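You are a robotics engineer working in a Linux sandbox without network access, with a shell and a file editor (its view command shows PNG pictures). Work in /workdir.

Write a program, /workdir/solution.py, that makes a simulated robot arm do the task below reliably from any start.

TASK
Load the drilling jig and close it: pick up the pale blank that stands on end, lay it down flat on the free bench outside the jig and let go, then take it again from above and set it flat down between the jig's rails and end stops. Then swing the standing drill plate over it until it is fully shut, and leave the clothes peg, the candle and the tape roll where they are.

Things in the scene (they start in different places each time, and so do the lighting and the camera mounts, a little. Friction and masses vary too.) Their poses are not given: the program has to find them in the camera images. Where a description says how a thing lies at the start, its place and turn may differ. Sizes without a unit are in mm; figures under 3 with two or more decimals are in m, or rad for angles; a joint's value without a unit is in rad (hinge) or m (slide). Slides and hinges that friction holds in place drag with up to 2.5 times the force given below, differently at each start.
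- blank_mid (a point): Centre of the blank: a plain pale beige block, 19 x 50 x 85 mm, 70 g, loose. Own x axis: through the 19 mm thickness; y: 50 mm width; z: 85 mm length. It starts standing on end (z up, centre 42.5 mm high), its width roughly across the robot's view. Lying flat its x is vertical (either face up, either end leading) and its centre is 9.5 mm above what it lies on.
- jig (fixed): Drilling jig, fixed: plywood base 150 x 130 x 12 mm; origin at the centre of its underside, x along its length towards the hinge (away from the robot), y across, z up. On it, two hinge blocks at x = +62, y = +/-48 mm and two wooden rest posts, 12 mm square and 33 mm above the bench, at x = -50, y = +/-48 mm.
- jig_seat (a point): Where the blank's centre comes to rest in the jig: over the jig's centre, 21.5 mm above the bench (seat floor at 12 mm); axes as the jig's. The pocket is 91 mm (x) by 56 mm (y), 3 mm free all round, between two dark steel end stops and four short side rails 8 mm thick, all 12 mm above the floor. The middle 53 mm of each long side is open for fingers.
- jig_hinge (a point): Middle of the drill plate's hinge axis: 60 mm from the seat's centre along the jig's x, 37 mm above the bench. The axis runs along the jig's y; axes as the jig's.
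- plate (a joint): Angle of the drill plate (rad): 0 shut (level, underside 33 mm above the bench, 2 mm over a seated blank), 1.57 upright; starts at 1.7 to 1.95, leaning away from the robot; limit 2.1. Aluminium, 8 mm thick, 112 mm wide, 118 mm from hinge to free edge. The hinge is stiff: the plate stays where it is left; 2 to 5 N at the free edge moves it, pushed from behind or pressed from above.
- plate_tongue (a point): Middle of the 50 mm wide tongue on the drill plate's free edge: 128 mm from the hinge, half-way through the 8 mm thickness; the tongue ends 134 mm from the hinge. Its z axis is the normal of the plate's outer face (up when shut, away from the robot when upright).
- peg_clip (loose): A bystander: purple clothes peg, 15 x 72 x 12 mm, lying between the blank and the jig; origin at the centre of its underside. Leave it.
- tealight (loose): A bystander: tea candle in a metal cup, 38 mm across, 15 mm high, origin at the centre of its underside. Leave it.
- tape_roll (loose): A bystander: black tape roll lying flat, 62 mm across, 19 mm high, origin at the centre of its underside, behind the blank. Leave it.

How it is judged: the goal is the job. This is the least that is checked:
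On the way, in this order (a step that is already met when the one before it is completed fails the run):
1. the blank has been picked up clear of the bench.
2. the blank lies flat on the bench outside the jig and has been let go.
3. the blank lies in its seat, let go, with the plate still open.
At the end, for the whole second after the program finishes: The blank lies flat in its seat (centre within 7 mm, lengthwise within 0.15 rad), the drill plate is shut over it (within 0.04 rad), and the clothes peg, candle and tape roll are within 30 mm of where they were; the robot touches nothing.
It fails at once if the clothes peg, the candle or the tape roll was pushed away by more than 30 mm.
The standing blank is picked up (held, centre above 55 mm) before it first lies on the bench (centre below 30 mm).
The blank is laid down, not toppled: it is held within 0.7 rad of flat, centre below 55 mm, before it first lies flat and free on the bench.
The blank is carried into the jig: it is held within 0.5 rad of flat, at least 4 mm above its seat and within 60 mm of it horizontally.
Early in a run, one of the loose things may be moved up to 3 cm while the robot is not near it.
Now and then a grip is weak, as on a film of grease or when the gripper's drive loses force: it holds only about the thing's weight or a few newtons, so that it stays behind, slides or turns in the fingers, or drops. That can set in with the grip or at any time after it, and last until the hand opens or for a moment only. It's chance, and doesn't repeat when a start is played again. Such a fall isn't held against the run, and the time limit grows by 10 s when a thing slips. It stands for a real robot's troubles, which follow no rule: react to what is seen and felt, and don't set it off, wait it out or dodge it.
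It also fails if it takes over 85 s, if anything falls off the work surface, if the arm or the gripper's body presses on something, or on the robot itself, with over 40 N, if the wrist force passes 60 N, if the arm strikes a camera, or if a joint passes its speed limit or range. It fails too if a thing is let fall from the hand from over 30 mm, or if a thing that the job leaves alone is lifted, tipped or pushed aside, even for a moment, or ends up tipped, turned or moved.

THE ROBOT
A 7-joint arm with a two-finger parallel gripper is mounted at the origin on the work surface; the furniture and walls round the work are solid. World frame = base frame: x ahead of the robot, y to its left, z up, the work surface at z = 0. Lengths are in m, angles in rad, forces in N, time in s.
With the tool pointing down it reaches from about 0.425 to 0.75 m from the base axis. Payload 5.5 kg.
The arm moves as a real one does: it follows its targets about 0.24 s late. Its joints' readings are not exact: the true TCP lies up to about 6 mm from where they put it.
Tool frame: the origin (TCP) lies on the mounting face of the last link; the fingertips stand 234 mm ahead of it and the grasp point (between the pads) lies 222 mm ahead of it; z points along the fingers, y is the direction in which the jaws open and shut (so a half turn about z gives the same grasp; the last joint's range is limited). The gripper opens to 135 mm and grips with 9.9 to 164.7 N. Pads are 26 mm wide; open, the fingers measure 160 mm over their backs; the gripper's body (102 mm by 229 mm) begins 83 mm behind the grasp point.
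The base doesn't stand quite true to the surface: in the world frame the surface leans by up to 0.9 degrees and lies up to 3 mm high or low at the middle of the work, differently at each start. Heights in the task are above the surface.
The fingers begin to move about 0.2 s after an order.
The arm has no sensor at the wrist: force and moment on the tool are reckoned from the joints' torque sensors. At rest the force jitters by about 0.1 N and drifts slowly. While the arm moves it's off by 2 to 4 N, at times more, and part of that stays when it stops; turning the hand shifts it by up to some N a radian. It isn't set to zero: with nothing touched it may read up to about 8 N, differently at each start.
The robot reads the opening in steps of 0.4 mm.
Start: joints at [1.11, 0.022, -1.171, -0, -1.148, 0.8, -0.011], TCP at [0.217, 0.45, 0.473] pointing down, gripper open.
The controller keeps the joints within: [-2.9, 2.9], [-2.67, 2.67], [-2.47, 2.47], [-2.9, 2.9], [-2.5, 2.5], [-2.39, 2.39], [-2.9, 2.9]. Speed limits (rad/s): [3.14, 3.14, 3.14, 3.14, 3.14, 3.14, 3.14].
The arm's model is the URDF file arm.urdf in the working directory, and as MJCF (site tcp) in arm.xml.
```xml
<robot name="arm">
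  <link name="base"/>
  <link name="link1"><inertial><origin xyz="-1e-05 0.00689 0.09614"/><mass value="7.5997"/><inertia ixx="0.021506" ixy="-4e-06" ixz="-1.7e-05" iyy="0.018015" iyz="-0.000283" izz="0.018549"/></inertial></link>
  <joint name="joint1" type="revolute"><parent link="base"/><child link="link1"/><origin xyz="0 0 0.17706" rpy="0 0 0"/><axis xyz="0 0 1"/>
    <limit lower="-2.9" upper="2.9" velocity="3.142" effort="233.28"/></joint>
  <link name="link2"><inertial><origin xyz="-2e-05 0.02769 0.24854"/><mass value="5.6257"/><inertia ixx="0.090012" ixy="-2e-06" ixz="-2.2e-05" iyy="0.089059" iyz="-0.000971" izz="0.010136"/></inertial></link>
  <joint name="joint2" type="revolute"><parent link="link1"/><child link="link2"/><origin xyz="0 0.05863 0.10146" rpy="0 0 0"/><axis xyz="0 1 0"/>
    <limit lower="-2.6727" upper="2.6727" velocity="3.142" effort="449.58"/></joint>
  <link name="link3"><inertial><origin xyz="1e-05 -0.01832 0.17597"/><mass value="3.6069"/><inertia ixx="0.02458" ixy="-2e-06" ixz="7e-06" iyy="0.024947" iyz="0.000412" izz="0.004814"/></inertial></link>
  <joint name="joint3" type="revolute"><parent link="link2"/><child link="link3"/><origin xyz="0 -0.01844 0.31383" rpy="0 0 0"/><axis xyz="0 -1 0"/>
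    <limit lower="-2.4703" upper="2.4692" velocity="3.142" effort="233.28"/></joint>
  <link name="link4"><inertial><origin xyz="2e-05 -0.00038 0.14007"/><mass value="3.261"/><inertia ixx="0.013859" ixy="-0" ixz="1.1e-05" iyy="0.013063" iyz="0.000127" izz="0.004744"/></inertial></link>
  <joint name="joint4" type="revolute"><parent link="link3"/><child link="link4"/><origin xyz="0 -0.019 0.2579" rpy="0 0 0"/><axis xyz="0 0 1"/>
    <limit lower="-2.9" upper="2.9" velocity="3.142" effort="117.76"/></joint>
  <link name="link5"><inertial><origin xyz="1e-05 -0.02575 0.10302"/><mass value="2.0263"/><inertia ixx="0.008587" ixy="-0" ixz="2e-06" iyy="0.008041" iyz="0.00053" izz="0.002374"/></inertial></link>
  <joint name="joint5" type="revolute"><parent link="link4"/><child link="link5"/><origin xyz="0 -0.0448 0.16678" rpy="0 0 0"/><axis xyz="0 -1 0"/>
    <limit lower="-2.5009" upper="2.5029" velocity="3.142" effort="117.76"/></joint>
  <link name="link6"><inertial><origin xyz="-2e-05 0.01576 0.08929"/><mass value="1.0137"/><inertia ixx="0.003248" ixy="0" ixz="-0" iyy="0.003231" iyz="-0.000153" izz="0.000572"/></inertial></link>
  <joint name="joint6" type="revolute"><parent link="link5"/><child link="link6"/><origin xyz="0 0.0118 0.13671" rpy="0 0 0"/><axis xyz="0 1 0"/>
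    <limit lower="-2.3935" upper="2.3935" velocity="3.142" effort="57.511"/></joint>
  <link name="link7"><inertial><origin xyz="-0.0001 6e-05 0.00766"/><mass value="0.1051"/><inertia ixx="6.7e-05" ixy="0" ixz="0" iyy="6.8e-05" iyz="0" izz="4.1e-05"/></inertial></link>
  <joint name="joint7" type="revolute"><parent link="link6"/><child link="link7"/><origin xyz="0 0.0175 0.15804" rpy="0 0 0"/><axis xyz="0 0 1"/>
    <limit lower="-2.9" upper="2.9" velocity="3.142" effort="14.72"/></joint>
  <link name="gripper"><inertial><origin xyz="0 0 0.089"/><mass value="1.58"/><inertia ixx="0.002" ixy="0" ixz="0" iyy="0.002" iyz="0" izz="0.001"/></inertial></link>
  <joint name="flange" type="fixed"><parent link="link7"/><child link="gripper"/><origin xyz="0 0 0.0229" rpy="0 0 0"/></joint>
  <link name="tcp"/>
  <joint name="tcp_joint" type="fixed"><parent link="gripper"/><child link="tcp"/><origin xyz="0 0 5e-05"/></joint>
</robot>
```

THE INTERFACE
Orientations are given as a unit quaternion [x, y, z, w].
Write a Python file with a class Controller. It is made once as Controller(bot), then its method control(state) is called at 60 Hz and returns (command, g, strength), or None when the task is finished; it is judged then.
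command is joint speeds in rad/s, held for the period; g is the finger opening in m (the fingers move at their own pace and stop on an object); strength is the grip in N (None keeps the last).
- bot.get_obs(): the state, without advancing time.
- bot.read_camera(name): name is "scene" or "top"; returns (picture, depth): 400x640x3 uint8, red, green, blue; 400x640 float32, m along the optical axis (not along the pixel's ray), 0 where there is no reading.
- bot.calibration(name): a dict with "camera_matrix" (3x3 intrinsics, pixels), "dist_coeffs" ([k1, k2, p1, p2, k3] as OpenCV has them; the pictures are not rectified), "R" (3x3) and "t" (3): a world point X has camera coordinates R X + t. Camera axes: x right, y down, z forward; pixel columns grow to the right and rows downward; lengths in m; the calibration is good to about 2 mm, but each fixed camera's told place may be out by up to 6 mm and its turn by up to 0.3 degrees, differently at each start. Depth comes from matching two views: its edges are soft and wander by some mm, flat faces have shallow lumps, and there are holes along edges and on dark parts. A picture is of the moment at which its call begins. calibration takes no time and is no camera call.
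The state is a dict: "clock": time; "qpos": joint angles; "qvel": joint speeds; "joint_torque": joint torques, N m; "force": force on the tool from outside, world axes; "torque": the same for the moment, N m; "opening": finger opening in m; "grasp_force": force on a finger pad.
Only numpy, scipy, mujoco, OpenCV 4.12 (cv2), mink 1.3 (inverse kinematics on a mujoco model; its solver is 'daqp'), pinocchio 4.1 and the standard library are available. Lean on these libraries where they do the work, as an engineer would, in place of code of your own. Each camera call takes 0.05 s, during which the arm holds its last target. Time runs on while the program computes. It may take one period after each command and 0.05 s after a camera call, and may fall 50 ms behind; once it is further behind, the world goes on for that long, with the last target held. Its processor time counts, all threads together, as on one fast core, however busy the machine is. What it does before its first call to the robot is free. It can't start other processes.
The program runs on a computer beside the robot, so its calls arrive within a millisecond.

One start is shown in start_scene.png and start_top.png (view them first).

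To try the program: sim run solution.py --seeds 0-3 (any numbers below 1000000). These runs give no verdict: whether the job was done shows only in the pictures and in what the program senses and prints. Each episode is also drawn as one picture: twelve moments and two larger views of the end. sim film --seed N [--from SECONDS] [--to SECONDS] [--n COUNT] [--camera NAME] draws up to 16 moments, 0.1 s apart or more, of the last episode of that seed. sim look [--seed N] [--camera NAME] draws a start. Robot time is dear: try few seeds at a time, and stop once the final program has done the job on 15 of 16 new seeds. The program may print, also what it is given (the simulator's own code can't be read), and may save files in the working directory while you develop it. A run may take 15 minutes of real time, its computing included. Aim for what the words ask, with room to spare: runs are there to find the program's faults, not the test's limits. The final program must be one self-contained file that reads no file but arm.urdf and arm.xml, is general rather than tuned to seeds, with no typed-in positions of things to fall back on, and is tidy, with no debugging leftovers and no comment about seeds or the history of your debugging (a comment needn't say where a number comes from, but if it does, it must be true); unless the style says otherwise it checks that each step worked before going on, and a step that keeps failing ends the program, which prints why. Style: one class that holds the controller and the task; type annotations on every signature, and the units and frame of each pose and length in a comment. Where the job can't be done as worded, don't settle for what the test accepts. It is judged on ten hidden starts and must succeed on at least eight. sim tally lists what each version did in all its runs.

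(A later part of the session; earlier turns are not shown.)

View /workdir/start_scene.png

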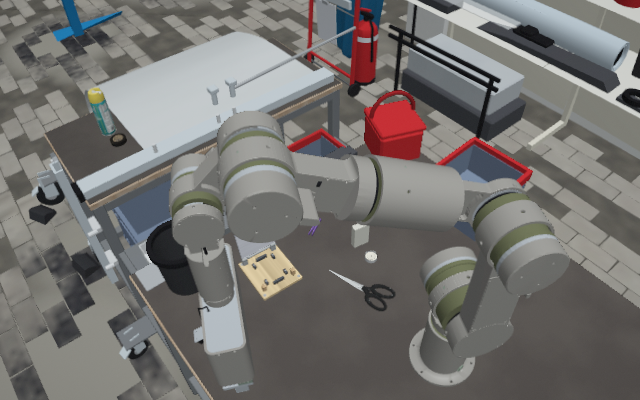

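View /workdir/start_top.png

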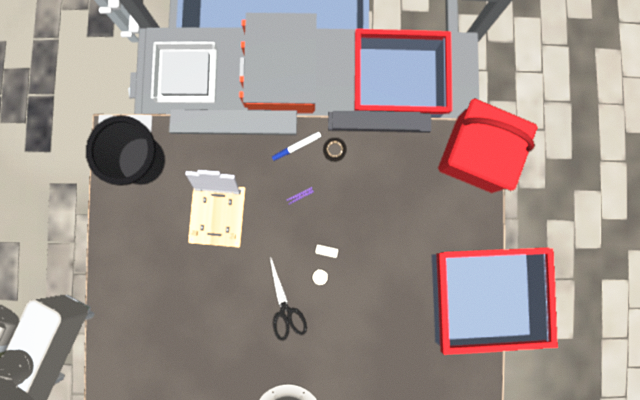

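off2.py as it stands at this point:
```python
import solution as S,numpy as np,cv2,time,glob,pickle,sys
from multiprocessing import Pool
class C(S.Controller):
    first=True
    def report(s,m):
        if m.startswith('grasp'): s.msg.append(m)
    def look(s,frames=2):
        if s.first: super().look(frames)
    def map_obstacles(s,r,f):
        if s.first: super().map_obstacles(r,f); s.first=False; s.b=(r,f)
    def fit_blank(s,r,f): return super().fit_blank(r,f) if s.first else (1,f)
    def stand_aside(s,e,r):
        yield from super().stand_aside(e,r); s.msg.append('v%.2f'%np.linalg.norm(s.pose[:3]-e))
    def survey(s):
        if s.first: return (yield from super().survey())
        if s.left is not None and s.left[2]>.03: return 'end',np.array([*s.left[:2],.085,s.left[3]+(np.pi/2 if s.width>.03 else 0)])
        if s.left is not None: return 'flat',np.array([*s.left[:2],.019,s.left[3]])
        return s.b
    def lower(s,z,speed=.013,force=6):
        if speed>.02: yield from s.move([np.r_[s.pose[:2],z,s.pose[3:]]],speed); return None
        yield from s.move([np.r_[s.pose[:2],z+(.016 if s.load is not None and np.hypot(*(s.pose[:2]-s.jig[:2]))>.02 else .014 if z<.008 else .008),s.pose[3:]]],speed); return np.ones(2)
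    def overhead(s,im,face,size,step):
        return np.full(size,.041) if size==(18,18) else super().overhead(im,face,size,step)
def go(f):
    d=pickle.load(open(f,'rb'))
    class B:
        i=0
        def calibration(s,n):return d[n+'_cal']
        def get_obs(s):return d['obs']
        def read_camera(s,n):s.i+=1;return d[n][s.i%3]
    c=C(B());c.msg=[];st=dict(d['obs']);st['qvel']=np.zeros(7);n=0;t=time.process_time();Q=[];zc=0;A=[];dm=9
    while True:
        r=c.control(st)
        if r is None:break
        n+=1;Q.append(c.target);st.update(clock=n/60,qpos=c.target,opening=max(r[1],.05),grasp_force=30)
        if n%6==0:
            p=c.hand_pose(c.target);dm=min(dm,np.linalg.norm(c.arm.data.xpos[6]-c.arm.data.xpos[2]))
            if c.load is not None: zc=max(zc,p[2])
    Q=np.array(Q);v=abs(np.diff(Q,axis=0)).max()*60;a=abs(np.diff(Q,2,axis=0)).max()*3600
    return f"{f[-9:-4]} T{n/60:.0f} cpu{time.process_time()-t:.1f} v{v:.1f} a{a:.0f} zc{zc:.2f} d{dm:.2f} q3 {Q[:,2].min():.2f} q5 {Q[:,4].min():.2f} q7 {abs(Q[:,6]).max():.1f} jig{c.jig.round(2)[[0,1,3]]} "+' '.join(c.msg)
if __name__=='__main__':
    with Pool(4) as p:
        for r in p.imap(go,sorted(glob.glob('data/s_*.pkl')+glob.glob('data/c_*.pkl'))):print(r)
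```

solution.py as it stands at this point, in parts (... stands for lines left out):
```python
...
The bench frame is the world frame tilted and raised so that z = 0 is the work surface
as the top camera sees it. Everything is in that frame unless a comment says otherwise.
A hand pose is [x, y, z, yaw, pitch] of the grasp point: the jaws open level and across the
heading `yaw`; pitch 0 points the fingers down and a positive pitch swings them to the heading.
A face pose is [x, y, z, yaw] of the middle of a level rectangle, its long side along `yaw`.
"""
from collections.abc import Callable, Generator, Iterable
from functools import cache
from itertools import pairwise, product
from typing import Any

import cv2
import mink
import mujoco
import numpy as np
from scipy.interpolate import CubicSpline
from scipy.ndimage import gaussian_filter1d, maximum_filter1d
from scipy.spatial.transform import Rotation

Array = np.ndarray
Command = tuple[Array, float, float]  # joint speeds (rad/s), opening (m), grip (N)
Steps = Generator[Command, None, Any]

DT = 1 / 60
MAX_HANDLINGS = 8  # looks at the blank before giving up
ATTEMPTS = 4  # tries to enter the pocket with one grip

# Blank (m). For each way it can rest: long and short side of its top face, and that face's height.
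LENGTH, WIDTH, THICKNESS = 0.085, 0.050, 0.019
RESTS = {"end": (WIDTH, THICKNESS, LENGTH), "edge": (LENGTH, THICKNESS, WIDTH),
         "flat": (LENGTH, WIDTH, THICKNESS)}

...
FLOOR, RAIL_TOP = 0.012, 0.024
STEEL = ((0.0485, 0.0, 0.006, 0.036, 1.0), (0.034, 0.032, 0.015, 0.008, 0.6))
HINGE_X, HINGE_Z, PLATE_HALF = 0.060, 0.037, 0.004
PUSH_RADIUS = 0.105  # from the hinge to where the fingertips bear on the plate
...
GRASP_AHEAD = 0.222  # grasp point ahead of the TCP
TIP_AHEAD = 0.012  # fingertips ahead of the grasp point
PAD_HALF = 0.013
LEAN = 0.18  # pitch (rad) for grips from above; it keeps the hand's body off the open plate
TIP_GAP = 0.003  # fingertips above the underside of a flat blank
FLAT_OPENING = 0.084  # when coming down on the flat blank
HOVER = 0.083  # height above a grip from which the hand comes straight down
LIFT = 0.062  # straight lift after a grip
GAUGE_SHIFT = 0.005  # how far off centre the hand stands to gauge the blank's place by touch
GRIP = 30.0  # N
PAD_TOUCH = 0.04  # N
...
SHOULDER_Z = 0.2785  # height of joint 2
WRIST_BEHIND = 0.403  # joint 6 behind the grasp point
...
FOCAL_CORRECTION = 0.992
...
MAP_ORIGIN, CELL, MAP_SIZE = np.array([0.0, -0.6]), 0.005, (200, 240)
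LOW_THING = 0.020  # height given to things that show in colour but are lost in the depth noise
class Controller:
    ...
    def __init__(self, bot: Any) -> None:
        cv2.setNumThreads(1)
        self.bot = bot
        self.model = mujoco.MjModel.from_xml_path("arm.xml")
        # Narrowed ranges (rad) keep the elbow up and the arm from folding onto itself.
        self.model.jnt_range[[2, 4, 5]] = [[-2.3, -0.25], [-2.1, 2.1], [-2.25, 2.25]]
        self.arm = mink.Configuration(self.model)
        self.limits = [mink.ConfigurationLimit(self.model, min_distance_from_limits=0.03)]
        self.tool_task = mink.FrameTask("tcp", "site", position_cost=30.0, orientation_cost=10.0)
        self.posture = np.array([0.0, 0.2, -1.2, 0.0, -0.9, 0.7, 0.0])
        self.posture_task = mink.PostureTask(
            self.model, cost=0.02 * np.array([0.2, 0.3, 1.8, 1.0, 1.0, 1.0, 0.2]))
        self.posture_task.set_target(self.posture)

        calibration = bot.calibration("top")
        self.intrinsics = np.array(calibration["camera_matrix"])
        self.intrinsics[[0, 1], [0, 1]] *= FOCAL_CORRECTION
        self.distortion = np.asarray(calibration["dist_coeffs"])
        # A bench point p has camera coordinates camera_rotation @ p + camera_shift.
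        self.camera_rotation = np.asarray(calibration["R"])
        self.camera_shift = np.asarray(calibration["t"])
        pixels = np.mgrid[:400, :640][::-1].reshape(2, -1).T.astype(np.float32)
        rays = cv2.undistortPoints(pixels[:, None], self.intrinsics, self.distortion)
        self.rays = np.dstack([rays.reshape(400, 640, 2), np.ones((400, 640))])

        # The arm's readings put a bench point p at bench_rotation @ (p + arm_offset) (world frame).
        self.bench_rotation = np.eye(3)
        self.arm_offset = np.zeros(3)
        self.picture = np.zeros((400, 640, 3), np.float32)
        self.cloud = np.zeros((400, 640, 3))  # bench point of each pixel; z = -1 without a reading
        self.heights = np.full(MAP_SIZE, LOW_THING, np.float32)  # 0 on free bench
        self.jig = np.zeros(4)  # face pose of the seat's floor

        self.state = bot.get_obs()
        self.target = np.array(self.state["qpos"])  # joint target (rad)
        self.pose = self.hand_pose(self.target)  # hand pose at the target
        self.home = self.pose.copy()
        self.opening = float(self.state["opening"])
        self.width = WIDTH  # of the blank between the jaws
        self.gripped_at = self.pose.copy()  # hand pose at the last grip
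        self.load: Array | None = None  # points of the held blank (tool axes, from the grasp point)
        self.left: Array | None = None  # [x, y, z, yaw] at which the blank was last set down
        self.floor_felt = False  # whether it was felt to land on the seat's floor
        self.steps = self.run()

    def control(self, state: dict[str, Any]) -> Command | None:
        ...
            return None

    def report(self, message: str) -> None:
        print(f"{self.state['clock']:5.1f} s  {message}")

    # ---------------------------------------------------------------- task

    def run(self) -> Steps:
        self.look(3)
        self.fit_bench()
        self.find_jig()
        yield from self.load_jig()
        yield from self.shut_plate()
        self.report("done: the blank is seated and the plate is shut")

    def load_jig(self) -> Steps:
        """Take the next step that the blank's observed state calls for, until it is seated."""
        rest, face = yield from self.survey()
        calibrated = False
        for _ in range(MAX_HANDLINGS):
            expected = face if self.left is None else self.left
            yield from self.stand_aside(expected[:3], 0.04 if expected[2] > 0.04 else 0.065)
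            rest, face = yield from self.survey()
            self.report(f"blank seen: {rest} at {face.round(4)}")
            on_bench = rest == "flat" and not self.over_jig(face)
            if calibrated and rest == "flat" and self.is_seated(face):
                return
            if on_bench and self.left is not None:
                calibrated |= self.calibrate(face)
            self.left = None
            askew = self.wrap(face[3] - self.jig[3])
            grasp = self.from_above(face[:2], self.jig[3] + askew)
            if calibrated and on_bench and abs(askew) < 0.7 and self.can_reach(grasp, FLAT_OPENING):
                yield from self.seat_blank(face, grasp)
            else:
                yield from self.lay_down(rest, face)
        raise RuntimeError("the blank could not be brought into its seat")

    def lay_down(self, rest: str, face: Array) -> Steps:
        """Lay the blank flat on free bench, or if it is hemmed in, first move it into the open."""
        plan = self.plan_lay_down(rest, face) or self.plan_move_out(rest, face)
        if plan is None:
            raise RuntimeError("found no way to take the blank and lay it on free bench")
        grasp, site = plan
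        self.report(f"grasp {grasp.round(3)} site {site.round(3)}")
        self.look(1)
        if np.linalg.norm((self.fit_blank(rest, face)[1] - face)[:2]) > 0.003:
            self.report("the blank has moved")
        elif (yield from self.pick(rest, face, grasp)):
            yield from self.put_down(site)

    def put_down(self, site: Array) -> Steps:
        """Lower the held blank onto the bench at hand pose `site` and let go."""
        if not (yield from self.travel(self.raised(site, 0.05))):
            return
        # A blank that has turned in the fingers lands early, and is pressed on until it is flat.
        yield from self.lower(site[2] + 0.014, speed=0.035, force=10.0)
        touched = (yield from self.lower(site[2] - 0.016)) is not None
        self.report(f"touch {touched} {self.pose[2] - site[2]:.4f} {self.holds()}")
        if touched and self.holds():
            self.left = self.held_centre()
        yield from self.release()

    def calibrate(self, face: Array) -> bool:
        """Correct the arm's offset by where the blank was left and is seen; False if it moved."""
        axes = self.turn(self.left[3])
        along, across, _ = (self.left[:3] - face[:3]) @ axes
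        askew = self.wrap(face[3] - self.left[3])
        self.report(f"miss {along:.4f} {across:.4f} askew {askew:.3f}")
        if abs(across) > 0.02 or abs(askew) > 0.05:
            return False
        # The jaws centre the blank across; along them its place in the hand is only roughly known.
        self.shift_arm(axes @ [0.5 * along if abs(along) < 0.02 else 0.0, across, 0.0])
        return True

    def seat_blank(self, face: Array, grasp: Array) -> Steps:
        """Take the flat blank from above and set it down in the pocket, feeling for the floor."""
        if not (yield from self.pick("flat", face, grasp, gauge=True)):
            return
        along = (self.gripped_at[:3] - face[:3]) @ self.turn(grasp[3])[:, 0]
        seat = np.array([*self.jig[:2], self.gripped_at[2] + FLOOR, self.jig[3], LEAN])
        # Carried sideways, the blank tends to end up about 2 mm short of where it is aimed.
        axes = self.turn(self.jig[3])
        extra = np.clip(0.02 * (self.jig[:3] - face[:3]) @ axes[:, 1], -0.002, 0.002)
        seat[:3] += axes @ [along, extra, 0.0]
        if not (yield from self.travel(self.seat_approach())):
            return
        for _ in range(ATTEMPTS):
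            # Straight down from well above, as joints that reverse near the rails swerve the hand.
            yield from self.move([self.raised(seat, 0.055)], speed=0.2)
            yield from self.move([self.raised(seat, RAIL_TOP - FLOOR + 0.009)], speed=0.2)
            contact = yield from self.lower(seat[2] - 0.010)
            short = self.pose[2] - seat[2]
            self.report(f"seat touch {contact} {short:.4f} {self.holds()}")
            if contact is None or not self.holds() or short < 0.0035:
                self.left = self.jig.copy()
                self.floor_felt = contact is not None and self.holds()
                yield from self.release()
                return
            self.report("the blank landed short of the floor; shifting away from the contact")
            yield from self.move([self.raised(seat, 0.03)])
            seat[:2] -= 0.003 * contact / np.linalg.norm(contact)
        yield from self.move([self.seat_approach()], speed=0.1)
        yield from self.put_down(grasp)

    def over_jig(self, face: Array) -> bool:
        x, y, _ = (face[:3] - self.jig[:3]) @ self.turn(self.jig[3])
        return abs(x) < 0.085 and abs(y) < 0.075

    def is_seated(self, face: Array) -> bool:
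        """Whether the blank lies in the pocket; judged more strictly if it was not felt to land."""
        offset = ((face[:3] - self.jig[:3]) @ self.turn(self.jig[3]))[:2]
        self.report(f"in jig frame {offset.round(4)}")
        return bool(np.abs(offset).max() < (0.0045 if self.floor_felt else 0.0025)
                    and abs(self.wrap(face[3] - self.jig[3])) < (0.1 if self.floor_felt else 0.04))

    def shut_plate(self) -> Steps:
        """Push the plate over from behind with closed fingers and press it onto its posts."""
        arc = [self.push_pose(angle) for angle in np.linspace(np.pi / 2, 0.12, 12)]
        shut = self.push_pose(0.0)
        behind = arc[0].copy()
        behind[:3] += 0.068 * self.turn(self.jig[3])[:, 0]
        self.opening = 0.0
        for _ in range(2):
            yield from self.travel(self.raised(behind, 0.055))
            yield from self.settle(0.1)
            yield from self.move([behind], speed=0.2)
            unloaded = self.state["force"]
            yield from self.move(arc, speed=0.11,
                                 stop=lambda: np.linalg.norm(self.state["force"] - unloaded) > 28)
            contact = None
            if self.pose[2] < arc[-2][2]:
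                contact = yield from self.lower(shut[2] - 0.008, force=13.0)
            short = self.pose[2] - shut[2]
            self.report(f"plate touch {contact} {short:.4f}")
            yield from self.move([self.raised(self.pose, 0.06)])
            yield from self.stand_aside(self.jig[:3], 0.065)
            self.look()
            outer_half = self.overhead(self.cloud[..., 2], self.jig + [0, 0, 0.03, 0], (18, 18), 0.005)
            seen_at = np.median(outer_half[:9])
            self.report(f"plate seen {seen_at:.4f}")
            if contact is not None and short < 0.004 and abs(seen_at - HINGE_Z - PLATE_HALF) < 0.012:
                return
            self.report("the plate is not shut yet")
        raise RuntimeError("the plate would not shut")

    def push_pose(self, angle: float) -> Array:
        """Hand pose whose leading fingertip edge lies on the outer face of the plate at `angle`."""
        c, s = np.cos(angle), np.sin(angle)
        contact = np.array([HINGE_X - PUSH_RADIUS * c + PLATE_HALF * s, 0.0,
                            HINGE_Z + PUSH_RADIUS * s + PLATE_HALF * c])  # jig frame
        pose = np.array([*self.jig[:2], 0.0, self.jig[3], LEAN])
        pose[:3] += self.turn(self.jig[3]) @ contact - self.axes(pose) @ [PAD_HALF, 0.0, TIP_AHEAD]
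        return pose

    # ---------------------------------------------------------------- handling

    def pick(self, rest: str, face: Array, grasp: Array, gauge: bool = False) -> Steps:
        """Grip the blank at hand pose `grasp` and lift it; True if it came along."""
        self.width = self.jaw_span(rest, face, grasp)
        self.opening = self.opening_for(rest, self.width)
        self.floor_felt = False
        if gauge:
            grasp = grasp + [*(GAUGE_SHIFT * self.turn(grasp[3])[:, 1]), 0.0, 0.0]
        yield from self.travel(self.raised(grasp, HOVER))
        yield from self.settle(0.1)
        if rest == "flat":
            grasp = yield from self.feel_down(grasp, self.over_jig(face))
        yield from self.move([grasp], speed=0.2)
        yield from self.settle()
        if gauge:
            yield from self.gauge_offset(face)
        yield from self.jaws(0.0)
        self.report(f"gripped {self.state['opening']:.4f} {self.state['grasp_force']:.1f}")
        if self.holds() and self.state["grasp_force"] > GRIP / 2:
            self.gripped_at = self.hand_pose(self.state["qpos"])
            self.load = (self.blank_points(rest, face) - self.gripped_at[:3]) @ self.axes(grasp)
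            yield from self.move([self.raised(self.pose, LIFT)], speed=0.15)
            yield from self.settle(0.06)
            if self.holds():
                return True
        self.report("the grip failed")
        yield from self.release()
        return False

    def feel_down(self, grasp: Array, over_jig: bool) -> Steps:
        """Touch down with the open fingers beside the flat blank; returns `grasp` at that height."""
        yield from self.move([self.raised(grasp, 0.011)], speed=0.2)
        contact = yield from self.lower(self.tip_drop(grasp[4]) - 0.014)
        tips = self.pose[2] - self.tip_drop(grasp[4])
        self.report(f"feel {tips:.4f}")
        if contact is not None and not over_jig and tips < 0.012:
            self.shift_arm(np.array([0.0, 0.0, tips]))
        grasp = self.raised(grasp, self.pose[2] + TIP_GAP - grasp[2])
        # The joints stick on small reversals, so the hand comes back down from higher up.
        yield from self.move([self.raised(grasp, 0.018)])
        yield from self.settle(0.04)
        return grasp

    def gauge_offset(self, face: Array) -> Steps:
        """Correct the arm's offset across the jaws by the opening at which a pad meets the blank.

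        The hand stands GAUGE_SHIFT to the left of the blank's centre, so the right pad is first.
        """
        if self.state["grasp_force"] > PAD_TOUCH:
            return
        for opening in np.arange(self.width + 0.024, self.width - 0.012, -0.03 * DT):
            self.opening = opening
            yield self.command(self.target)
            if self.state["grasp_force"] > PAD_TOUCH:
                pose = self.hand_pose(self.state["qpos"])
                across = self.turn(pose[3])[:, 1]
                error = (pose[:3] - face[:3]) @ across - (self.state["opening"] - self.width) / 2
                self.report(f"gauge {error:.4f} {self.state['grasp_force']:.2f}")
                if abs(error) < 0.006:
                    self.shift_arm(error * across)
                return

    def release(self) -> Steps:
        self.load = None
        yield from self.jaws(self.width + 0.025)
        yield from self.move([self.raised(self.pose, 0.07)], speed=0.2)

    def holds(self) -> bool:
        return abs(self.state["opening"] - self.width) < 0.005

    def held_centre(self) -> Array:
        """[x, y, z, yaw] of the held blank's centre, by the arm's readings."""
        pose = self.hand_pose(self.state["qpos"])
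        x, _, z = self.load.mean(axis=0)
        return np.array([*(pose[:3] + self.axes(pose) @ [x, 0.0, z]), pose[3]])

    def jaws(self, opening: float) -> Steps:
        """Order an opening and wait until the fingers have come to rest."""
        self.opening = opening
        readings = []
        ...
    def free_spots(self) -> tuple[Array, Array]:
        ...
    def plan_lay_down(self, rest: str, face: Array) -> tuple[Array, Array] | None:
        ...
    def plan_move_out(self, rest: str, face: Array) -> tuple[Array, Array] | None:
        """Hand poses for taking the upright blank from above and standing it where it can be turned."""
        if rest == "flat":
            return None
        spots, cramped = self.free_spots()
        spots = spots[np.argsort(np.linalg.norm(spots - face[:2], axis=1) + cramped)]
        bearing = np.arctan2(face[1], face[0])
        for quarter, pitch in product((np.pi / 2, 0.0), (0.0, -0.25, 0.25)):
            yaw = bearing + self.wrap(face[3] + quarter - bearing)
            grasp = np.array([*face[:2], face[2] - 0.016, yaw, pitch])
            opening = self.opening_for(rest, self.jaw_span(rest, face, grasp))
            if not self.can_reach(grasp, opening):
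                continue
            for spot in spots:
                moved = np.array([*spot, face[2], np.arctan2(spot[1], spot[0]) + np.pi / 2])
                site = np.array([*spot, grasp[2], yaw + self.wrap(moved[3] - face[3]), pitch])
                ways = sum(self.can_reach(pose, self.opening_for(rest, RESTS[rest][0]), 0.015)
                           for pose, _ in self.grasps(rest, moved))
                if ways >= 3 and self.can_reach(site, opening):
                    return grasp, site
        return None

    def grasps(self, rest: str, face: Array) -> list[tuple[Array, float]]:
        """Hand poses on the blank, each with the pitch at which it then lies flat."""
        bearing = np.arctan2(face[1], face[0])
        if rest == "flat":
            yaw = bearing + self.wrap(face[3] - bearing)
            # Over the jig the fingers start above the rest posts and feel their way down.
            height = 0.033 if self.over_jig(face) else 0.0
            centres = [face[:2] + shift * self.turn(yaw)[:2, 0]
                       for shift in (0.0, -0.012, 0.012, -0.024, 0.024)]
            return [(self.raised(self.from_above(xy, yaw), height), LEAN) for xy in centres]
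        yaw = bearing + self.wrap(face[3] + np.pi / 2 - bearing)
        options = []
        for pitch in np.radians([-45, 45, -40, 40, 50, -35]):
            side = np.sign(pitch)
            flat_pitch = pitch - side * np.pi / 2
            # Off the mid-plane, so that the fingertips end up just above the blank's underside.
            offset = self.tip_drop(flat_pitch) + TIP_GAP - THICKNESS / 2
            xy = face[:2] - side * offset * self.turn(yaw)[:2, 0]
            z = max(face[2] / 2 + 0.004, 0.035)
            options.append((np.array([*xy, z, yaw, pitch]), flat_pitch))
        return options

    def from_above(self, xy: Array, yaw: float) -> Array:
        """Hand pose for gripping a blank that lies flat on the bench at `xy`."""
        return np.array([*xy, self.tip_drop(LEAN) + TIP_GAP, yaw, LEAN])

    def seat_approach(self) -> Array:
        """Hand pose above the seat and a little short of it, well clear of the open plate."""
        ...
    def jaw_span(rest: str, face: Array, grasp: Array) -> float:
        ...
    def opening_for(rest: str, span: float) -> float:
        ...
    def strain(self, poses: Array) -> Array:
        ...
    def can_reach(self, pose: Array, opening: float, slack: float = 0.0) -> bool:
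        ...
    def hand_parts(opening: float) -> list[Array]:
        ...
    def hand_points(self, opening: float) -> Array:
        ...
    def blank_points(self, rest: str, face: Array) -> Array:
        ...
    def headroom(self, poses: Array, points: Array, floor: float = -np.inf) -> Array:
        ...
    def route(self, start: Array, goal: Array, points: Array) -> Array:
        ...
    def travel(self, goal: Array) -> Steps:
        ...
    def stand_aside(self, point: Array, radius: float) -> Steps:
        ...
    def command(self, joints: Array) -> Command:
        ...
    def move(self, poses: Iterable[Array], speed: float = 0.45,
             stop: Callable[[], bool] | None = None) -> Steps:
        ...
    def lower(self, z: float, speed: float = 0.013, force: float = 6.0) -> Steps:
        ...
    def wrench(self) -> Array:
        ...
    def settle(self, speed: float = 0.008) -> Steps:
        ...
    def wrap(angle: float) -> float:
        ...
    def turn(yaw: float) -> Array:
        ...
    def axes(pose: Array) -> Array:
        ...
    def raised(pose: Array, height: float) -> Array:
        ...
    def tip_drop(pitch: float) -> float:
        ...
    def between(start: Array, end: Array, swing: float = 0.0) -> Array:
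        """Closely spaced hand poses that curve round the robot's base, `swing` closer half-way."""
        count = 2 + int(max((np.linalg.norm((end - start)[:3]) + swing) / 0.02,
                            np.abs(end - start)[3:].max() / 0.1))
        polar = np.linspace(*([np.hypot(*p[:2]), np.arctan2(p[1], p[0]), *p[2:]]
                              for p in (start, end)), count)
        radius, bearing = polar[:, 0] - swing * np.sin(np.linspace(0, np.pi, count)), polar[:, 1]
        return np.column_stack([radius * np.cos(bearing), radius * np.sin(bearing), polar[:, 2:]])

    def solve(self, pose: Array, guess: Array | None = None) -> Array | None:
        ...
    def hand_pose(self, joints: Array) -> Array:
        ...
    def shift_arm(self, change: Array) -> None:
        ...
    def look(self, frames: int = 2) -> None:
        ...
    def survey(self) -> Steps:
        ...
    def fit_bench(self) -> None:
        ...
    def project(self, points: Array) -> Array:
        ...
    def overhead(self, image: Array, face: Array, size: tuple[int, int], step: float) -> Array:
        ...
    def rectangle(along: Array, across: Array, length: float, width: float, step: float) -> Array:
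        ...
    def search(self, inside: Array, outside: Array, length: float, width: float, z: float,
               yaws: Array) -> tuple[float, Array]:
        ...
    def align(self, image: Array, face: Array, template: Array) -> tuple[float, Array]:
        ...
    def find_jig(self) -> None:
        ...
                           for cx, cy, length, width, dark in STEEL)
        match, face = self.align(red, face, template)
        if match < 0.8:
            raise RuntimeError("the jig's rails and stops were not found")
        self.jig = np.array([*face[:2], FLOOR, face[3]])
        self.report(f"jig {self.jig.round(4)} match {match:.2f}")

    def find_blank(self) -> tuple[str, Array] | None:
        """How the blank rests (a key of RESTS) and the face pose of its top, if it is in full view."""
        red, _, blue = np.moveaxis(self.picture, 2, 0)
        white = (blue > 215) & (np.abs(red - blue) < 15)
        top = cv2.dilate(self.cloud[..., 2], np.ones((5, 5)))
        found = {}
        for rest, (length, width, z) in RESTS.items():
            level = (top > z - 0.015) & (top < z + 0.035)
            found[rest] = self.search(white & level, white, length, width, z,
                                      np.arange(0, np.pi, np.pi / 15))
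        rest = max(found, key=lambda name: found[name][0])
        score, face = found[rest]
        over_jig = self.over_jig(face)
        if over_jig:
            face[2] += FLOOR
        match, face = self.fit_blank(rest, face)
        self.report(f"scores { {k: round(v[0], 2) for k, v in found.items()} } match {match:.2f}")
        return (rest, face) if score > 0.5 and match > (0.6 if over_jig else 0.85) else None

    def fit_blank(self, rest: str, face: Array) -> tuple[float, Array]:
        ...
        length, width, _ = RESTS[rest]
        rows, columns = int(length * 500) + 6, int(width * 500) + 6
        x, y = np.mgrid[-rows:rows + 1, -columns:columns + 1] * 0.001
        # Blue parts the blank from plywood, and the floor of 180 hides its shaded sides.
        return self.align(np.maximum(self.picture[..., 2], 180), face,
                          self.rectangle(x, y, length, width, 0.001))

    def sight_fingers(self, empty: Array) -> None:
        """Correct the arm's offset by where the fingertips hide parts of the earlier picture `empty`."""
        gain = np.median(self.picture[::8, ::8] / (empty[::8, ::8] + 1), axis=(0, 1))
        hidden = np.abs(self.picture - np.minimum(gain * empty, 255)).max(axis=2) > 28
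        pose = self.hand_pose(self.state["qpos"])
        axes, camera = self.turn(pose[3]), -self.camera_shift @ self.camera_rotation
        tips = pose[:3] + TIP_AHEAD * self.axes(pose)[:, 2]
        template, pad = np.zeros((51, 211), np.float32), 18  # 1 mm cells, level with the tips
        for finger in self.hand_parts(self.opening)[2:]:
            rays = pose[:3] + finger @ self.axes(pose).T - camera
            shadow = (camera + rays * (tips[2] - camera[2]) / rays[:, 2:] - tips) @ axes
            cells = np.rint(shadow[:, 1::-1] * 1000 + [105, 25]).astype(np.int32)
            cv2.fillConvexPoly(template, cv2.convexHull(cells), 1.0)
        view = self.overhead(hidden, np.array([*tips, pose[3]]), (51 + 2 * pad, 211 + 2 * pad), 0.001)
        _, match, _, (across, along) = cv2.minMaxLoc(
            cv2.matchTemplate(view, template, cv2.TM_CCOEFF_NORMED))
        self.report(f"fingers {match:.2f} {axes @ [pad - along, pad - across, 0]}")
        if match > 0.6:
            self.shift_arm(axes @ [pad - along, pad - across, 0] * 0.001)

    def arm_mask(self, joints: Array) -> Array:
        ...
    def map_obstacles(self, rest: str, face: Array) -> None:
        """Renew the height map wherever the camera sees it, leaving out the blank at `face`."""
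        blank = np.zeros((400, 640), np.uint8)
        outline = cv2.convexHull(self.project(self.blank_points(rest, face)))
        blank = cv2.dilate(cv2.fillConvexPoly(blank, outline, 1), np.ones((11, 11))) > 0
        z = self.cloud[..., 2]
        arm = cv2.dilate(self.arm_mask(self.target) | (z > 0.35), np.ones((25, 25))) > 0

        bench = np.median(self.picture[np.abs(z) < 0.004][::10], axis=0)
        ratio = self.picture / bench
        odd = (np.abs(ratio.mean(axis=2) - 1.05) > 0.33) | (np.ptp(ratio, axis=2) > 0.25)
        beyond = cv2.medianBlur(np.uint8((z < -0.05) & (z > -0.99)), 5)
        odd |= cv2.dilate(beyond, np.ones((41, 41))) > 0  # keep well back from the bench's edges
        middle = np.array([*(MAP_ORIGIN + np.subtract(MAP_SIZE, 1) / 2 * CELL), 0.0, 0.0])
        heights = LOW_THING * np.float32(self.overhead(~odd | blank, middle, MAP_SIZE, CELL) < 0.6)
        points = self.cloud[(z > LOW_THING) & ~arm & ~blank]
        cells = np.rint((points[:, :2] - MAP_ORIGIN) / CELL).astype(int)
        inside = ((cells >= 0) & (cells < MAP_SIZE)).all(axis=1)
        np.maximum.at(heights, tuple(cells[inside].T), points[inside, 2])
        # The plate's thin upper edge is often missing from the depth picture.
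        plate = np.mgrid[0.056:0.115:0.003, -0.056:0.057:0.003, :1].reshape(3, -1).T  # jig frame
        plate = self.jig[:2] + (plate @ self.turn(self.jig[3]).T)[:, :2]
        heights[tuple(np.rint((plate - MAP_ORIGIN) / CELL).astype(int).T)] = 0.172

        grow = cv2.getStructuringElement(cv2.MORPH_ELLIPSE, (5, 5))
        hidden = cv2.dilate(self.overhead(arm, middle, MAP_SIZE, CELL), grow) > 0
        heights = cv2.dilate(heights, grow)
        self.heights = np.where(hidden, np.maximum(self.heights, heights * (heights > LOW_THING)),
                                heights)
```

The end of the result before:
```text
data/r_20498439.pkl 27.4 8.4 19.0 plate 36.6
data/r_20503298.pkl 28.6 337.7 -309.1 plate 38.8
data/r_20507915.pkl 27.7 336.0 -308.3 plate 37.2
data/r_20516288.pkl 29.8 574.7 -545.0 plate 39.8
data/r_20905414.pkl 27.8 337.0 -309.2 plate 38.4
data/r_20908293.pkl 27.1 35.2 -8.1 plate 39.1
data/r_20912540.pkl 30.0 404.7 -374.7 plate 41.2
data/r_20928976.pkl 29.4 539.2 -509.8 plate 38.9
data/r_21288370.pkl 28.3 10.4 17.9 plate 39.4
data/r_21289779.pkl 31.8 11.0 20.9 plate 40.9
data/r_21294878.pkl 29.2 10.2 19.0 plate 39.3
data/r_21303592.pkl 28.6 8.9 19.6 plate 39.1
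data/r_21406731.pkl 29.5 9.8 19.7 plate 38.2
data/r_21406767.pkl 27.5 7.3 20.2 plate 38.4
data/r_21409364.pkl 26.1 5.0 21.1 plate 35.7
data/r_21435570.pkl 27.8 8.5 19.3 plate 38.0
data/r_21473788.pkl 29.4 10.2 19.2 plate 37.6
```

```bash
cd /workdir; python3 - <<'E'
s=open('solution.py').read()
def rep(a,b):
    global s
    assert s.count(a)==1,a
    s=s.replace(a,b)
def block(a,b,new):
    global s
    i=s.index(a);j=s.index(b,i);s=s[:i]+new+s[j:]
block("    def run(","    def push_pose(",'''    def run(self) -> Steps:
        self.look(3)
        self.fit_bench()
        self.find_jig()
        self.first_picture, self.empty_seat = self.picture, self.seat_level()
        yield from self.load_jig()
        yield from self.shut_plate()
        self.report("done: the blank is seated and the plate is shut")

    def load_jig(self) -> Steps:
        """Take the next step that the blank's observed state calls for, until it is seated."""
        rest, face = yield from self.survey()
        self.expected = face[:3]
        laid_down = False  # the last thing done with it, before any try at the seat, went well
        for handling in count():
            yield from self.stand_aside(self.expected, 0.04 if self.expected[2] > 0.06 else 0.065)
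            rest, face = yield from self.survey()
            self.sight_fingers()
            self.expected = face[:3]
            self.report(f"blank seen: {rest} at {face.round(4)}")
            laid_down = laid_down and rest == "flat"
            if laid_down and self.is_seated(face):
                return
            if handling == MAX_HANDLINGS:
                raise RuntimeError("the blank could not be brought into its seat")
            askew = self.wrap(face[3] - self.jig[3])
            grasp = self.flat_grasp(face, self.jig[3] + askew)
            if laid_down and abs(askew) < 0.9 and self.can_reach(grasp, FLAT_OPENING):
                yield from self.seat_blank(face, grasp)
            else:
                laid_down = yield from self.lay_down(rest, face)

    def lay_down(self, rest: str, face: Array) -> Steps:
        """Lay the blank flat on free bench or, if it is hemmed in, stand it in the open first.

        Returns True if it was felt to land while still held.
        """
        plan = self.plan_lay_down(rest, face) or self.plan_move_out(rest, face)
        if plan is None:
            raise RuntimeError("found no way to take the blank and lay it on free bench")
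        grasp, site = plan
        self.report(f"grasp {grasp.round(3)} site {site.round(3)}")
        self.look(1)
        if np.linalg.norm((self.fit_blank(rest, face)[1] - face)[:2]) > 0.003:
            self.report("the blank has moved")
            return False
        return (yield from self.pick(rest, face, grasp)) and (yield from self.put_down(site))

    def put_down(self, site: Array) -> Steps:
        """Lower the held blank onto the bench at hand pose `site` and let go; True if it landed."""
        if not (yield from self.travel(self.raised(site, 0.05))):
            return False
        # A blank that has turned in the fingers lands early, and is pressed on until it is flat.
        yield from self.lower(site[2] + 0.014, speed=0.035, force=10.0)
        contact = yield from self.lower(site[2] - 0.016)
        landed = contact is not None and self.holds()
        self.report(f"touch {landed} {self.pose[2] - site[2]:.4f}")
        yield from self.release()
        return landed

    def seat_blank(self, face: Array, grasp: Array) -> Steps:
        """Take the flat blank from above and set it down in the pocket, feeling for the floor."""
        from_bench = not self.over_jig(face)
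        if not (yield from self.pick("flat", face, grasp, gauge=from_bench)):
            return
        along = (self.gripped_at[:3] - face[:3]) @ self.turn(grasp[3])[:, 0]
        # Carried sideways, the blank tends to end up about 2 mm short of where it is aimed.
        axes = self.turn(self.jig[3])
        extra = np.clip(0.02 * (self.jig[:3] - face[:3]) @ axes[:, 1], -0.002, 0.002)
        seat = self.raised(self.from_above(self.jig[:2], self.jig[3]), FLOOR)
        seat[:3] += axes @ [along, extra, 0.0]
        if not (yield from self.travel(self.seat_approach())):
            return
        for _ in range(SEAT_TRIES):
            # Straight down from well above, as joints that reverse near the rails swerve the hand.
            yield from self.move([self.raised(seat, 0.055)], speed=0.2)
            yield from self.move([self.raised(seat, 0.021 if from_bench else 0.030)], speed=0.2)
            contact = yield from self.lower(seat[2] - 0.010)
            short = self.pose[2] - seat[2]
            self.report(f"seat touch {contact} {short:.4f} {self.holds()}")
            # A blank taken off the rails sits at an unknown height in the hand; the camera judges.
            if short < (0.004 if from_bench else 0.016) or contact is None or not self.holds():
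                yield from self.release()
                return
            self.report("the blank landed short of the floor; shifting away from the contact")
            yield from self.move([self.raised(seat, 0.035)])
            seat[:2] -= 0.003 * contact / np.linalg.norm(contact)
        self.report("the blank will not go in; putting it back to take it afresh")
        yield from self.move([self.seat_approach()], speed=0.2)
        yield from self.put_down(grasp)

    def over_jig(self, face: Array) -> bool:
        x, y, _ = (face[:3] - self.jig[:3]) @ self.turn(self.jig[3])
        return abs(x) < 0.085 and abs(y) < 0.075

    def is_seated(self, face: Array) -> bool:
        """Whether the flat blank at `face` lies in the pocket, down on its floor."""
        offset = ((face[:3] - self.jig[:3]) @ self.turn(self.jig[3]))[:2]
        self.report(f"in jig frame {offset.round(4)} rise {self.seat_level() - self.empty_seat:.4f}")
        return (np.abs(offset).max() < 0.005 and abs(self.wrap(face[3] - self.jig[3])) < 0.1
                and self.seat_level() - self.empty_seat < THICKNESS + 0.004)

    def shut_plate(self) -> Steps:
        """Push the plate over from behind with closed fingers and press it onto its posts."""
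        arc = [self.push_pose(angle) for angle in np.linspace(np.pi / 2, 0.12, 12)]
        shut = self.push_pose(0.0)
        behind = arc[0].copy()
        behind[:3] += 0.068 * self.turn(self.jig[3])[:, 0]  # clears the plate at its widest open
        self.opening = 0.0
        for _ in range(2):
            yield from self.travel(self.raised(behind, 0.055))
            yield from self.settle(0.1)
            yield from self.move([behind], speed=0.2)
            unloaded = self.state["force"]
            yield from self.move(arc, speed=0.11,
                                 stop=lambda: np.linalg.norm(self.state["force"] - unloaded) > 28)
            contact = None
            if self.pose[2] < arc[-2][2]:
                contact = yield from self.lower(shut[2] - 0.008, force=13.0)
            felt_shut = contact is not None and self.pose[2] - shut[2] < 0.004
            self.report(f"plate touch {contact} {self.pose[2] - shut[2]:.4f}")
            yield from self.move([self.raised(self.pose, 0.06)])
            yield from self.stand_aside(self.jig[:3], 0.065)
            self.look()
            seen_at = FLOOR + self.seat_level() - self.empty_seat
            self.report(f"plate seen {seen_at:.4f}")
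            if felt_shut and abs(seen_at - HINGE_Z - PLATE_HALF) < 0.005:
                return
            self.report("the plate is not shut yet")
        raise RuntimeError("the plate would not shut")

''')
block("    def pick(","    def gauge_offset(",'''    def pick(self, rest: str, face: Array, grasp: Array, gauge: bool = False) -> Steps:
        """Grip the blank at hand pose `grasp` and lift it; True if it came along."""
        self.width = self.jaw_span(rest, face, grasp)
        self.opening = self.opening_for(rest, self.width)
        if gauge:
            grasp = grasp + [*(GAUGE_SHIFT * self.turn(grasp[3])[:, 1]), 0.0, 0.0]
        yield from self.travel(self.raised(grasp, HOVER if rest == "end" else 0.05))
        yield from self.settle(0.1)
        if rest != "flat":
            yield from self.move([grasp], speed=0.2)
        elif self.over_jig(face):
            yield from self.move([self.raised(grasp, 0.01)], speed=0.2)
            yield from self.lower(RAIL_TOP + 0.002 + self.tip_drop(grasp[4]))
        else:
            yield from self.feel_down(grasp)
        yield from self.settle()
        if gauge:
            yield from self.gauge_offset(face)
        if (yield from self.grip()):
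            self.gripped_at = self.hand_pose(self.state["qpos"])
            self.load = (self.blank_points(rest, face) - self.gripped_at[:3]) @ self.axes(grasp)
            yield from self.move([self.raised(self.pose, LIFT)], speed=0.15)
            yield from self.settle(0.06)
            if self.holds():
                return True
        self.report("the blank did not come along")
        self.load = None
        yield from self.release()
        return False

    def grip(self) -> Steps:
        """Close on the blank, and do it again if the grip feels weak; True if it is held firmly."""
        for _ in range(3):
            yield from self.jaws(0.0)
            self.report(f"gripped {self.state['opening']:.4f} {self.state['grasp_force']:.1f}")
            if not self.holds() or self.state["grasp_force"] > GRIP / 2:
                return self.holds()
            self.report("the grip is weak; gripping again")
            yield from self.jaws(self.width + 0.025)
        return False

    def feel_down(self, grasp: Array) -> Steps:
        """Find the bench with the open fingers beside the flat blank, then take up pose `grasp`."""
        yield from self.move([self.raised(grasp, 0.011)], speed=0.2)
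        contact = yield from self.lower(grasp[2] - 0.017)
        tips = self.pose[2] - self.tip_drop(grasp[4])
        self.report(f"feel {tips:.4f}")
        if contact is not None and tips < 0.012:
            self.shift_arm(np.array([0.0, 0.0, tips]))
        grasp = self.raised(grasp, self.pose[2] + TIP_GAP - grasp[2])
        # The joints stick on small reversals, so the hand comes back down from higher up.
        yield from self.move([self.raised(grasp, 0.018)])
        yield from self.settle(0.04)
        yield from self.move([grasp])

''')
block("    def release(","    def jaws(",'''    def release(self) -> Steps:
        """Open the jaws and back straight up, noting where to look for a blank that was held."""
        if self.load is not None:
            centre = self.pose[:3] + self.axes(self.pose) @ self.load.mean(axis=0)
            self.expected = np.array([*centre[:2], np.ptp(self.load @ self.axes(self.pose)[2])])
        self.load = None
        yield from self.jaws(self.width + 0.025)
        yield from self.move([self.raised(self.pose, HOVER)], speed=0.3)

    def holds(self) -> bool:
        return abs(self.state["opening"] - self.width) < 0.005

''')
block("            # Over the jig the fingers start","        yaw = bearing + self.wrap(face[3] + np.pi",'''            shifts = np.outer((0.0, -0.012, 0.012, -0.024, 0.024), [*self.turn(yaw)[:, 0], 0.0, 0.0])
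            return [(self.flat_grasp(face, yaw) + shift, LEAN) for shift in shifts]
''')
rep("    def from_above(",'''    def flat_grasp(self, face: Array, yaw: float) -> Array:
        """Hand pose on the flat blank; over the jig it is above the posts, to feel down from."""
        return self.raised(self.from_above(face[:2], yaw), 0.035 if self.over_jig(face) else 0.0)

    def from_above(''')
block("        for quarter, pitch in product(","                continue\n            for spot in spots:",'''        for slack, pitch, quarter in product((0.02, 0.0), (0.0, -0.3, 0.3, -0.6, 0.6), (np.pi / 2, 0)):
            yaw = bearing + self.wrap(face[3] + quarter - bearing)
            grasp = np.array([*face[:2], face[2] - 0.018, yaw, pitch])
            opening = self.opening_for(rest, self.jaw_span(rest, face, grasp))
            if not self.can_reach(grasp, opening, slack):
''')
rep("self.can_reach(site, opening):","self.can_reach(site, opening, 0.015):")
block("    def sight_fingers(","        pose = self.hand_pose(self.state",'''    def seat_level(self) -> float:
        """Height that the camera measures for whatever is uppermost over the middle of the seat."""
        patch = self.jig + [0.0, 0.0, THICKNESS, 0.0]
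        return float(np.median(self.overhead(self.cloud[..., 2], patch, (13, 7), 0.004)))

    def sight_fingers(self) -> None:
        """Correct the arm's offset by where the fingertips hide parts of the first picture."""
        gain = np.median(self.picture[::8, ::8] / (self.first_picture[::8, ::8] + 1), axis=(0, 1))
        hidden = np.abs(self.picture - np.minimum(gain * self.first_picture, 255)).max(axis=2) > 28
''')
rep("if match > 0.6:\n            self.shift_arm","if match > 0.7:\n            self.shift_arm")
rep('''        red, _, blue = np.moveaxis(self.picture, 2, 0)
        white = (blue > 215) & (np.abs(red - blue) < 15)
''','''        white = self.picture[..., 2] > min(2.35 * self.bench_colour()[2], 240)
''')
rep("    def find_blank(",'''    def bench_colour(self) -> Array:
        return np.median(self.picture[::4, ::4][np.abs(self.cloud[::4, ::4, 2]) < 0.004], axis=0)

    def find_blank(''')
rep('''        bench = np.median(self.picture[np.abs(z) < 0.004][::10], axis=0)
        ratio = self.picture / bench
''','''        ratio = self.picture / self.bench_colour()
''')
rep("np.mgrid[0.056:0.115:0.003,","np.mgrid[0.066:0.115:0.003,")
block("        grow = cv2.getStructuringElement","        self.heights = np.where",'''        # Grown for a margin, tall things more: the depth picture rounds off their upper edges.
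        near, far = (cv2.getStructuringElement(cv2.MORPH_ELLIPSE, (size, size)) for size in (5, 9))
        heights = np.maximum(cv2.dilate(heights, near), cv2.dilate(heights * (heights > 0.06), far))
        hidden = cv2.dilate(self.overhead(arm, middle, MAP_SIZE, CELL), near) > 0
''')
block("        self.left: Array","        self.steps =",'''        self.expected = np.zeros(3)  # where to look for the top of the blank next
''')
rep("        self.jig = np.zeros(4)  # face pose of the seat's floor\n","""        self.jig = np.zeros(4)  # face pose of the seat's floor
        self.first_picture = self.picture  # the bench before the arm came over it
        self.empty_seat = FLOOR  # height of the empty seat as the camera measures it
""")
rep("import pairwise","import count, pairwise")
rep('''MAX_HANDLINGS = 8  # looks at the blank before giving up
ATTEMPTS = 4  # tries to enter the pocket with one grip''','''MAX_HANDLINGS = 7  # tries at moving the blank before giving up
SEAT_TRIES = 4  # tries at entering the pocket with one grip''')
s=s.replace('count = 2 + int','samples = 2 + int').replace('for p in (start, end)), count)','for p in (start, end)), samples)').replace('np.pi, count))','np.pi, samples))').replace("                            np.abs(end - start)[3:].max() / 0.1))","                              np.abs(end - start)[3:].max() / 0.1))")
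rep("laid_down = False  # the last thing done with it, before any try at the seat, went well","laid_down = False  # laid flat on the bench by the hand, rather than dropped there")
open('solution.py','w').write(s)
s=open('off2.py').read()
block("        if s.left is not None and","        return s.b",'''        e=s.expected
        if np.allclose(e,s.b[1][:3]): return s.b
        if e[2]>.06: return 'end',np.array([*e[:2],.085,s.ly+(np.pi/2 if s.width>.03 else 0)])
        return 'flat',np.array([*e[:2],.019,s.ly])
    def sight_fingers(s): pass
    def release(s):
        s.ly=s.pose[3]; yield from super().release()
    def seat_level(s): return .012 if s.first else .041 if s.opening==0 else .031
    def unused(s):
''')
rep("(.016 if s.load is not None and np.hypot(*(s.pose[:2]-s.jig[:2]))>.02 else .014 if z<.008 else .008)","(.016 if s.load is not None and np.hypot(*(s.pose[:2]-s.jig[:2]))>.02 else .014 if z<.008 else .009)")
open('off2.py','w').write(s)
E
OMP_NUM_THREADS=1 OPENBLAS_NUM_THREADS=1 python3 off2.py | sed -E 's/site \[[^]]*\]/S/g; s/jig\[[^]]*\]//' | cut -c1-190
```

```text
71844 T55 cpu2.4 v1.5 a11 zc0.24 d0.37 q3 -2.11 q5 -1.35 q7 2.1  v0.07 grasp [ 0.492 -0.14   0.046 -0.258 -0.698] S v0.14 v0.14 v0.14 v0.15
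72330 T97 cpu2.7 v1.5 a6 zc0.11 d0.41 q3 -2.11 q5 -1.31 q7 2.2  v0.07 grasp [ 0.504 -0.212  0.046 -0.5   -0.611] S v0.14 v0.14 grasp [0.552 0.204 0.052 0.227 0.18 ] S v0.14 v0.14 grasp [0.55
72950 T96 cpu2.8 v1.5 a13 zc0.24 d0.41 q3 -2.02 q5 -1.45 q7 2.1  v0.07 grasp [ 0.523 -0.188  0.046 -0.586 -0.698] S v0.14 v0.14 grasp [ 0.506  0.216  0.052 -0.159  0.18 ] S v0.14 v0.14 grasp
73727 T53 cpu2.4 v1.5 a6 zc0.11 d0.31 q3 -2.18 q5 -1.35 q7 1.9  v0.09 grasp [ 0.497 -0.068  0.046  0.452  0.698] S v0.14 v0.14 v0.14 v0.15
57919 T55 cpu2.3 v1.5 a11 zc0.24 d0.37 q3 -2.11 q5 -1.35 q7 2.1  v0.07 grasp [ 0.492 -0.14   0.046 -0.258 -0.698] S v0.14 v0.14 v0.14 v0.15
79707 T96 cpu2.6 v1.5 a13 zc0.24 d0.41 q3 -2.02 q5 -1.45 q7 2.1  v0.07 grasp [ 0.523 -0.188  0.046 -0.586 -0.698] S v0.14 v0.14 grasp [ 0.506  0.216  0.052 -0.159  0.18 ] S v0.14 v0.14 grasp
89427 T52 cpu2.3 v1.5 a13 zc0.24 d0.36 q3 -2.10 q5 -1.49 q7 2.2  v0.07 grasp [ 0.429 -0.11   0.046 -0.086 -0.785] S v0.14 v0.14 v0.14 v0.15
42324 T39 cpu2.5 v1.5 a10 zc0.00 d0.53 q3 -1.54 q5 -1.17 q7 1.3  v0.07 grasp [ 0.479 -0.047  0.067 -1.374  0.   ] S v0.07 grasp [ 0.479 -0.047  0.067 -1.374  0.   ] S v0.07 grasp [ 0.479 -0.
13333 T54 cpu2.4 v1.5 a11 zc0.15 d0.32 q3 -2.18 q5 -1.34 q7 1.9  v0.07 grasp [ 0.51  -0.154  0.046  0.321  0.785] S v0.14 v0.14 v0.14 v0.15
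49958 T42 cpu2.8 v1.5 a14 zc0.00 d0.60 q3 -1.38 q5 -1.15 q7 2.0  v0.07 grasp [ 0.516 -0.272  0.067 -1.459  0.   ] S v0.07 grasp [ 0.516 -0.272  0.067 -1.459  0.   ] S v0.07 grasp [ 0.516 -0.
24558 T54 cpu2.4 v1.5 a11 zc0.24 d0.39 q3 -2.06 q5 -1.48 q7 2.3  v0.07 grasp [ 0.469 -0.237  0.046 -0.444 -0.698] S v0.14 v0.14 v0.14 v0.15
99864 T56 cpu2.4 v1.5 a14 zc0.24 d0.35 q3 -2.14 q5 -1.31 q7 1.9  v0.07 grasp [ 0.577 -0.14   0.046 -0.155  0.698] S v0.14 v0.14 v0.14 v0.15
68941 T50 cpu2.4 v1.5 a15 zc0.14 d0.36 q3 -2.12 q5 -1.48 q7 2.3  v0.07 grasp [ 0.517 -0.08   0.046  0.236 -0.698] S v0.14 v0.14 v0.14 v0.15
24934 T40 cpu2.7 v1.5 a12 zc0.11 d0.37 q3 -2.20 q5 -1.47 q7 2.1  v0.07 grasp [ 0.471 -0.166  0.046  0.534 -0.785] S v0.14 v0.14 v0.15
70874 T63 cpu2.5 v1.5 a13 zc0.24 d0.39 q3 -2.05 q5 -1.38 q7 2.0  v0.07 grasp [ 0.419 -0.223  0.067 -0.281  0.   ] S v0.07 grasp [ 0.46  -0.205  0.046 -0.418 -0.698] S v0.14 v0.14 v0.14 v0.15
10598 T28 cpu2.1 v1.5 a5 zc0.11 d0.42 q3 -2.05 q5 -1.31 q7 1.9  v0.07 grasp [ 0.441 -0.15   0.046  0.475 -0.785] S v0.14 v0.14
70135 T39 cpu2.8 v1.5 a9 zc0.00 d0.50 q3 -1.62 q5 -1.23 q7 1.1  v0.07 grasp [ 0.384 -0.245  0.067 -1.722  0.   ] S v0.08 grasp [ 0.384 -0.245  0.067 -1.722  0.   ] S v0.08 grasp [ 0.384 -0.2
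40329 T53 cpu2.4 v1.5 a5 zc0.24 d0.43 q3 -2.05 q5 -1.30 q7 1.9  v0.07 grasp [ 0.428 -0.099  0.046 -0.471 -0.785] S v0.14 v0.14 v0.14 v0.15
97043 T52 cpu2.4 v1.5 a8 zc0.11 d0.31 q3 -2.24 q5 -1.37 q7 1.9  v0.07 grasp [ 0.521 -0.201  0.046 -0.151  0.698] S v0.14 v0.14 v0.14 v0.15
79162 T53 cpu2.6 v1.5 a13 zc0.24 d0.36 q3 -2.20 q5 -1.35 q7 2.2  v0.07 grasp [ 0.466 -0.275  0.046 -0.251 -0.611] S v0.14 v0.16 v0.16 v0.15
13296 T62 cpu2.5 v1.5 a8 zc0.24 d0.45 q3 -1.89 q5 -1.32 q7 1.9  v0.07 grasp [ 0.413 -0.204  0.067 -0.275  0.   ] S v0.07 grasp [ 0.435 -0.179  0.046 -0.391 -0.785] S v0.14 v0.14 v0.14 v0.15
66729 T93 cpu2.8 v1.5 a10 zc0.14 d0.39 q3 -2.03 q5 -1.46 q7 2.1  v0.07 grasp [ 0.52  -0.05   0.046 -0.222 -0.698] S v0.14 v0.14 grasp [ 0.516  0.216  0.052 -0.171  0.18 ] S v0.14 v0.14 grasp
77445 T52 cpu2.3 v1.5 a5 zc0.11 d0.39 q3 -2.17 q5 -1.33 q7 1.9  v0.07 grasp [ 0.416 -0.148  0.046 -0.207 -0.785] S v0.14 v0.14 v0.14 v0.15
34776 T54 cpu2.4 v1.5 a11 zc0.14 d0.32 q3 -2.25 q5 -1.32 q7 1.9  v0.07 grasp [ 0.558 -0.214  0.046 -0.087  0.785] S v0.14 v0.14 v0.14 v0.15
96314 T54 cpu2.4 v1.5 a8 zc0.24 d0.39 q3 -2.08 q5 -1.32 q7 2.1  v0.08 grasp [ 0.526 -0.081  0.046 -0.352 -0.698] S v0.14 v0.14 v0.14 v0.16
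25095 T39 cpu2.6 v1.5 a7 zc0.00 d0.36 q3 -2.12 q5 -1.17 q7 1.9  v0.07 grasp [ 0.605 -0.292  0.067 -1.522  0.3  ] S v0.07 grasp [ 0.605 -0.292  0.067 -1.522  0.3  ] S v0.07 grasp [ 0.605 -0.2
Stopped at 42.1 s: the blank could not be brought into its seat
Stopped at 28.4 s: found no way to take the blank and lay it on free bench
Stopped at 92.6 s: the blank could not be brought into its seat
Stopped at 96.0 s: the blank could not be brought into its seat
Stopped at 38.7 s: the blank could not be brought into its seat
Stopped at 39.4 s: the blank could not be brought into its seat
Stopped at 96.0 s: the blank could not be brought into its seat
Stopped at 39.3 s: the blank could not be brought into its seat
Stopped at 95.4 s: the blank could not be brought into its seat

16920 T55 cpu2.6 v1.5 a8 zc0.24 d0.40 q3 -2.08 q5 -1.37 q7 2.2  v0.11 grasp [ 0.561 -0.094  0.046 -0.199 -0.611] S v0.14 v0.14 v0.14 v0.16
83012 T54 cpu2.5 v1.5 a7 zc0.24 d0.40 q3 -1.99 q5 -1.41 q7 2.1  v0.11 grasp [ 0.5   -0.125  0.046 -0.732 -0.698] S v0.14 v0.14 v0.14 v0.15
97356 T52 cpu2.5 v1.5 a22 zc0.24 d0.41 q3 -2.06 q5 -1.32 q7 1.9  v0.07 grasp [ 0.421 -0.128  0.046 -0.306 -0.785] S v0.14 v0.16 v0.16 v0.15
01146 T53 cpu2.4 v1.5 a12 zc0.24 d0.38 q3 -2.08 q5 -1.42 q7 2.0  v0.07 grasp [ 0.442 -0.155  0.046  0.143 -0.785] S v0.14 v0.14 v0.14 v0.15
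80940 T39 cpu2.4 v1.5 a8 zc0.11 d0.33 q3 -2.19 q5 -1.44 q7 2.1  v0.07 grasp [ 0.546 -0.156  0.046 -0.292 -0.611] S v0.14 v0.14 v0.15
93709 T55 cpu2.4 v1.5 a15 zc0.24 d0.34 q3 -2.19 q5 -1.35 q7 1.9  v0.07 grasp [ 0.552 -0.176  0.046 -0.319  0.698] S v0.14 v0.14 v0.14 v0.15
68228 T56 cpu2.4 v1.5 a12 zc0.24 d0.35 q3 -2.24 q5 -1.30 q7 1.9  v0.07 grasp [ 0.609 -0.112  0.046 -0.252  0.785] S v0.14 v0.14 v0.14 v0.15
12317 T95 cpu2.9 v1.5 a7 zc0.24 d0.40 q3 -2.15 q5 -1.32 q7 1.9  v0.07 grasp [ 0.477 -0.33   0.067  0.223  0.   ] S v0.07 grasp [ 0.46  -0.205  0.046 -0.418 -0.785] S v0.14 v0.14 grasp [0.542
```

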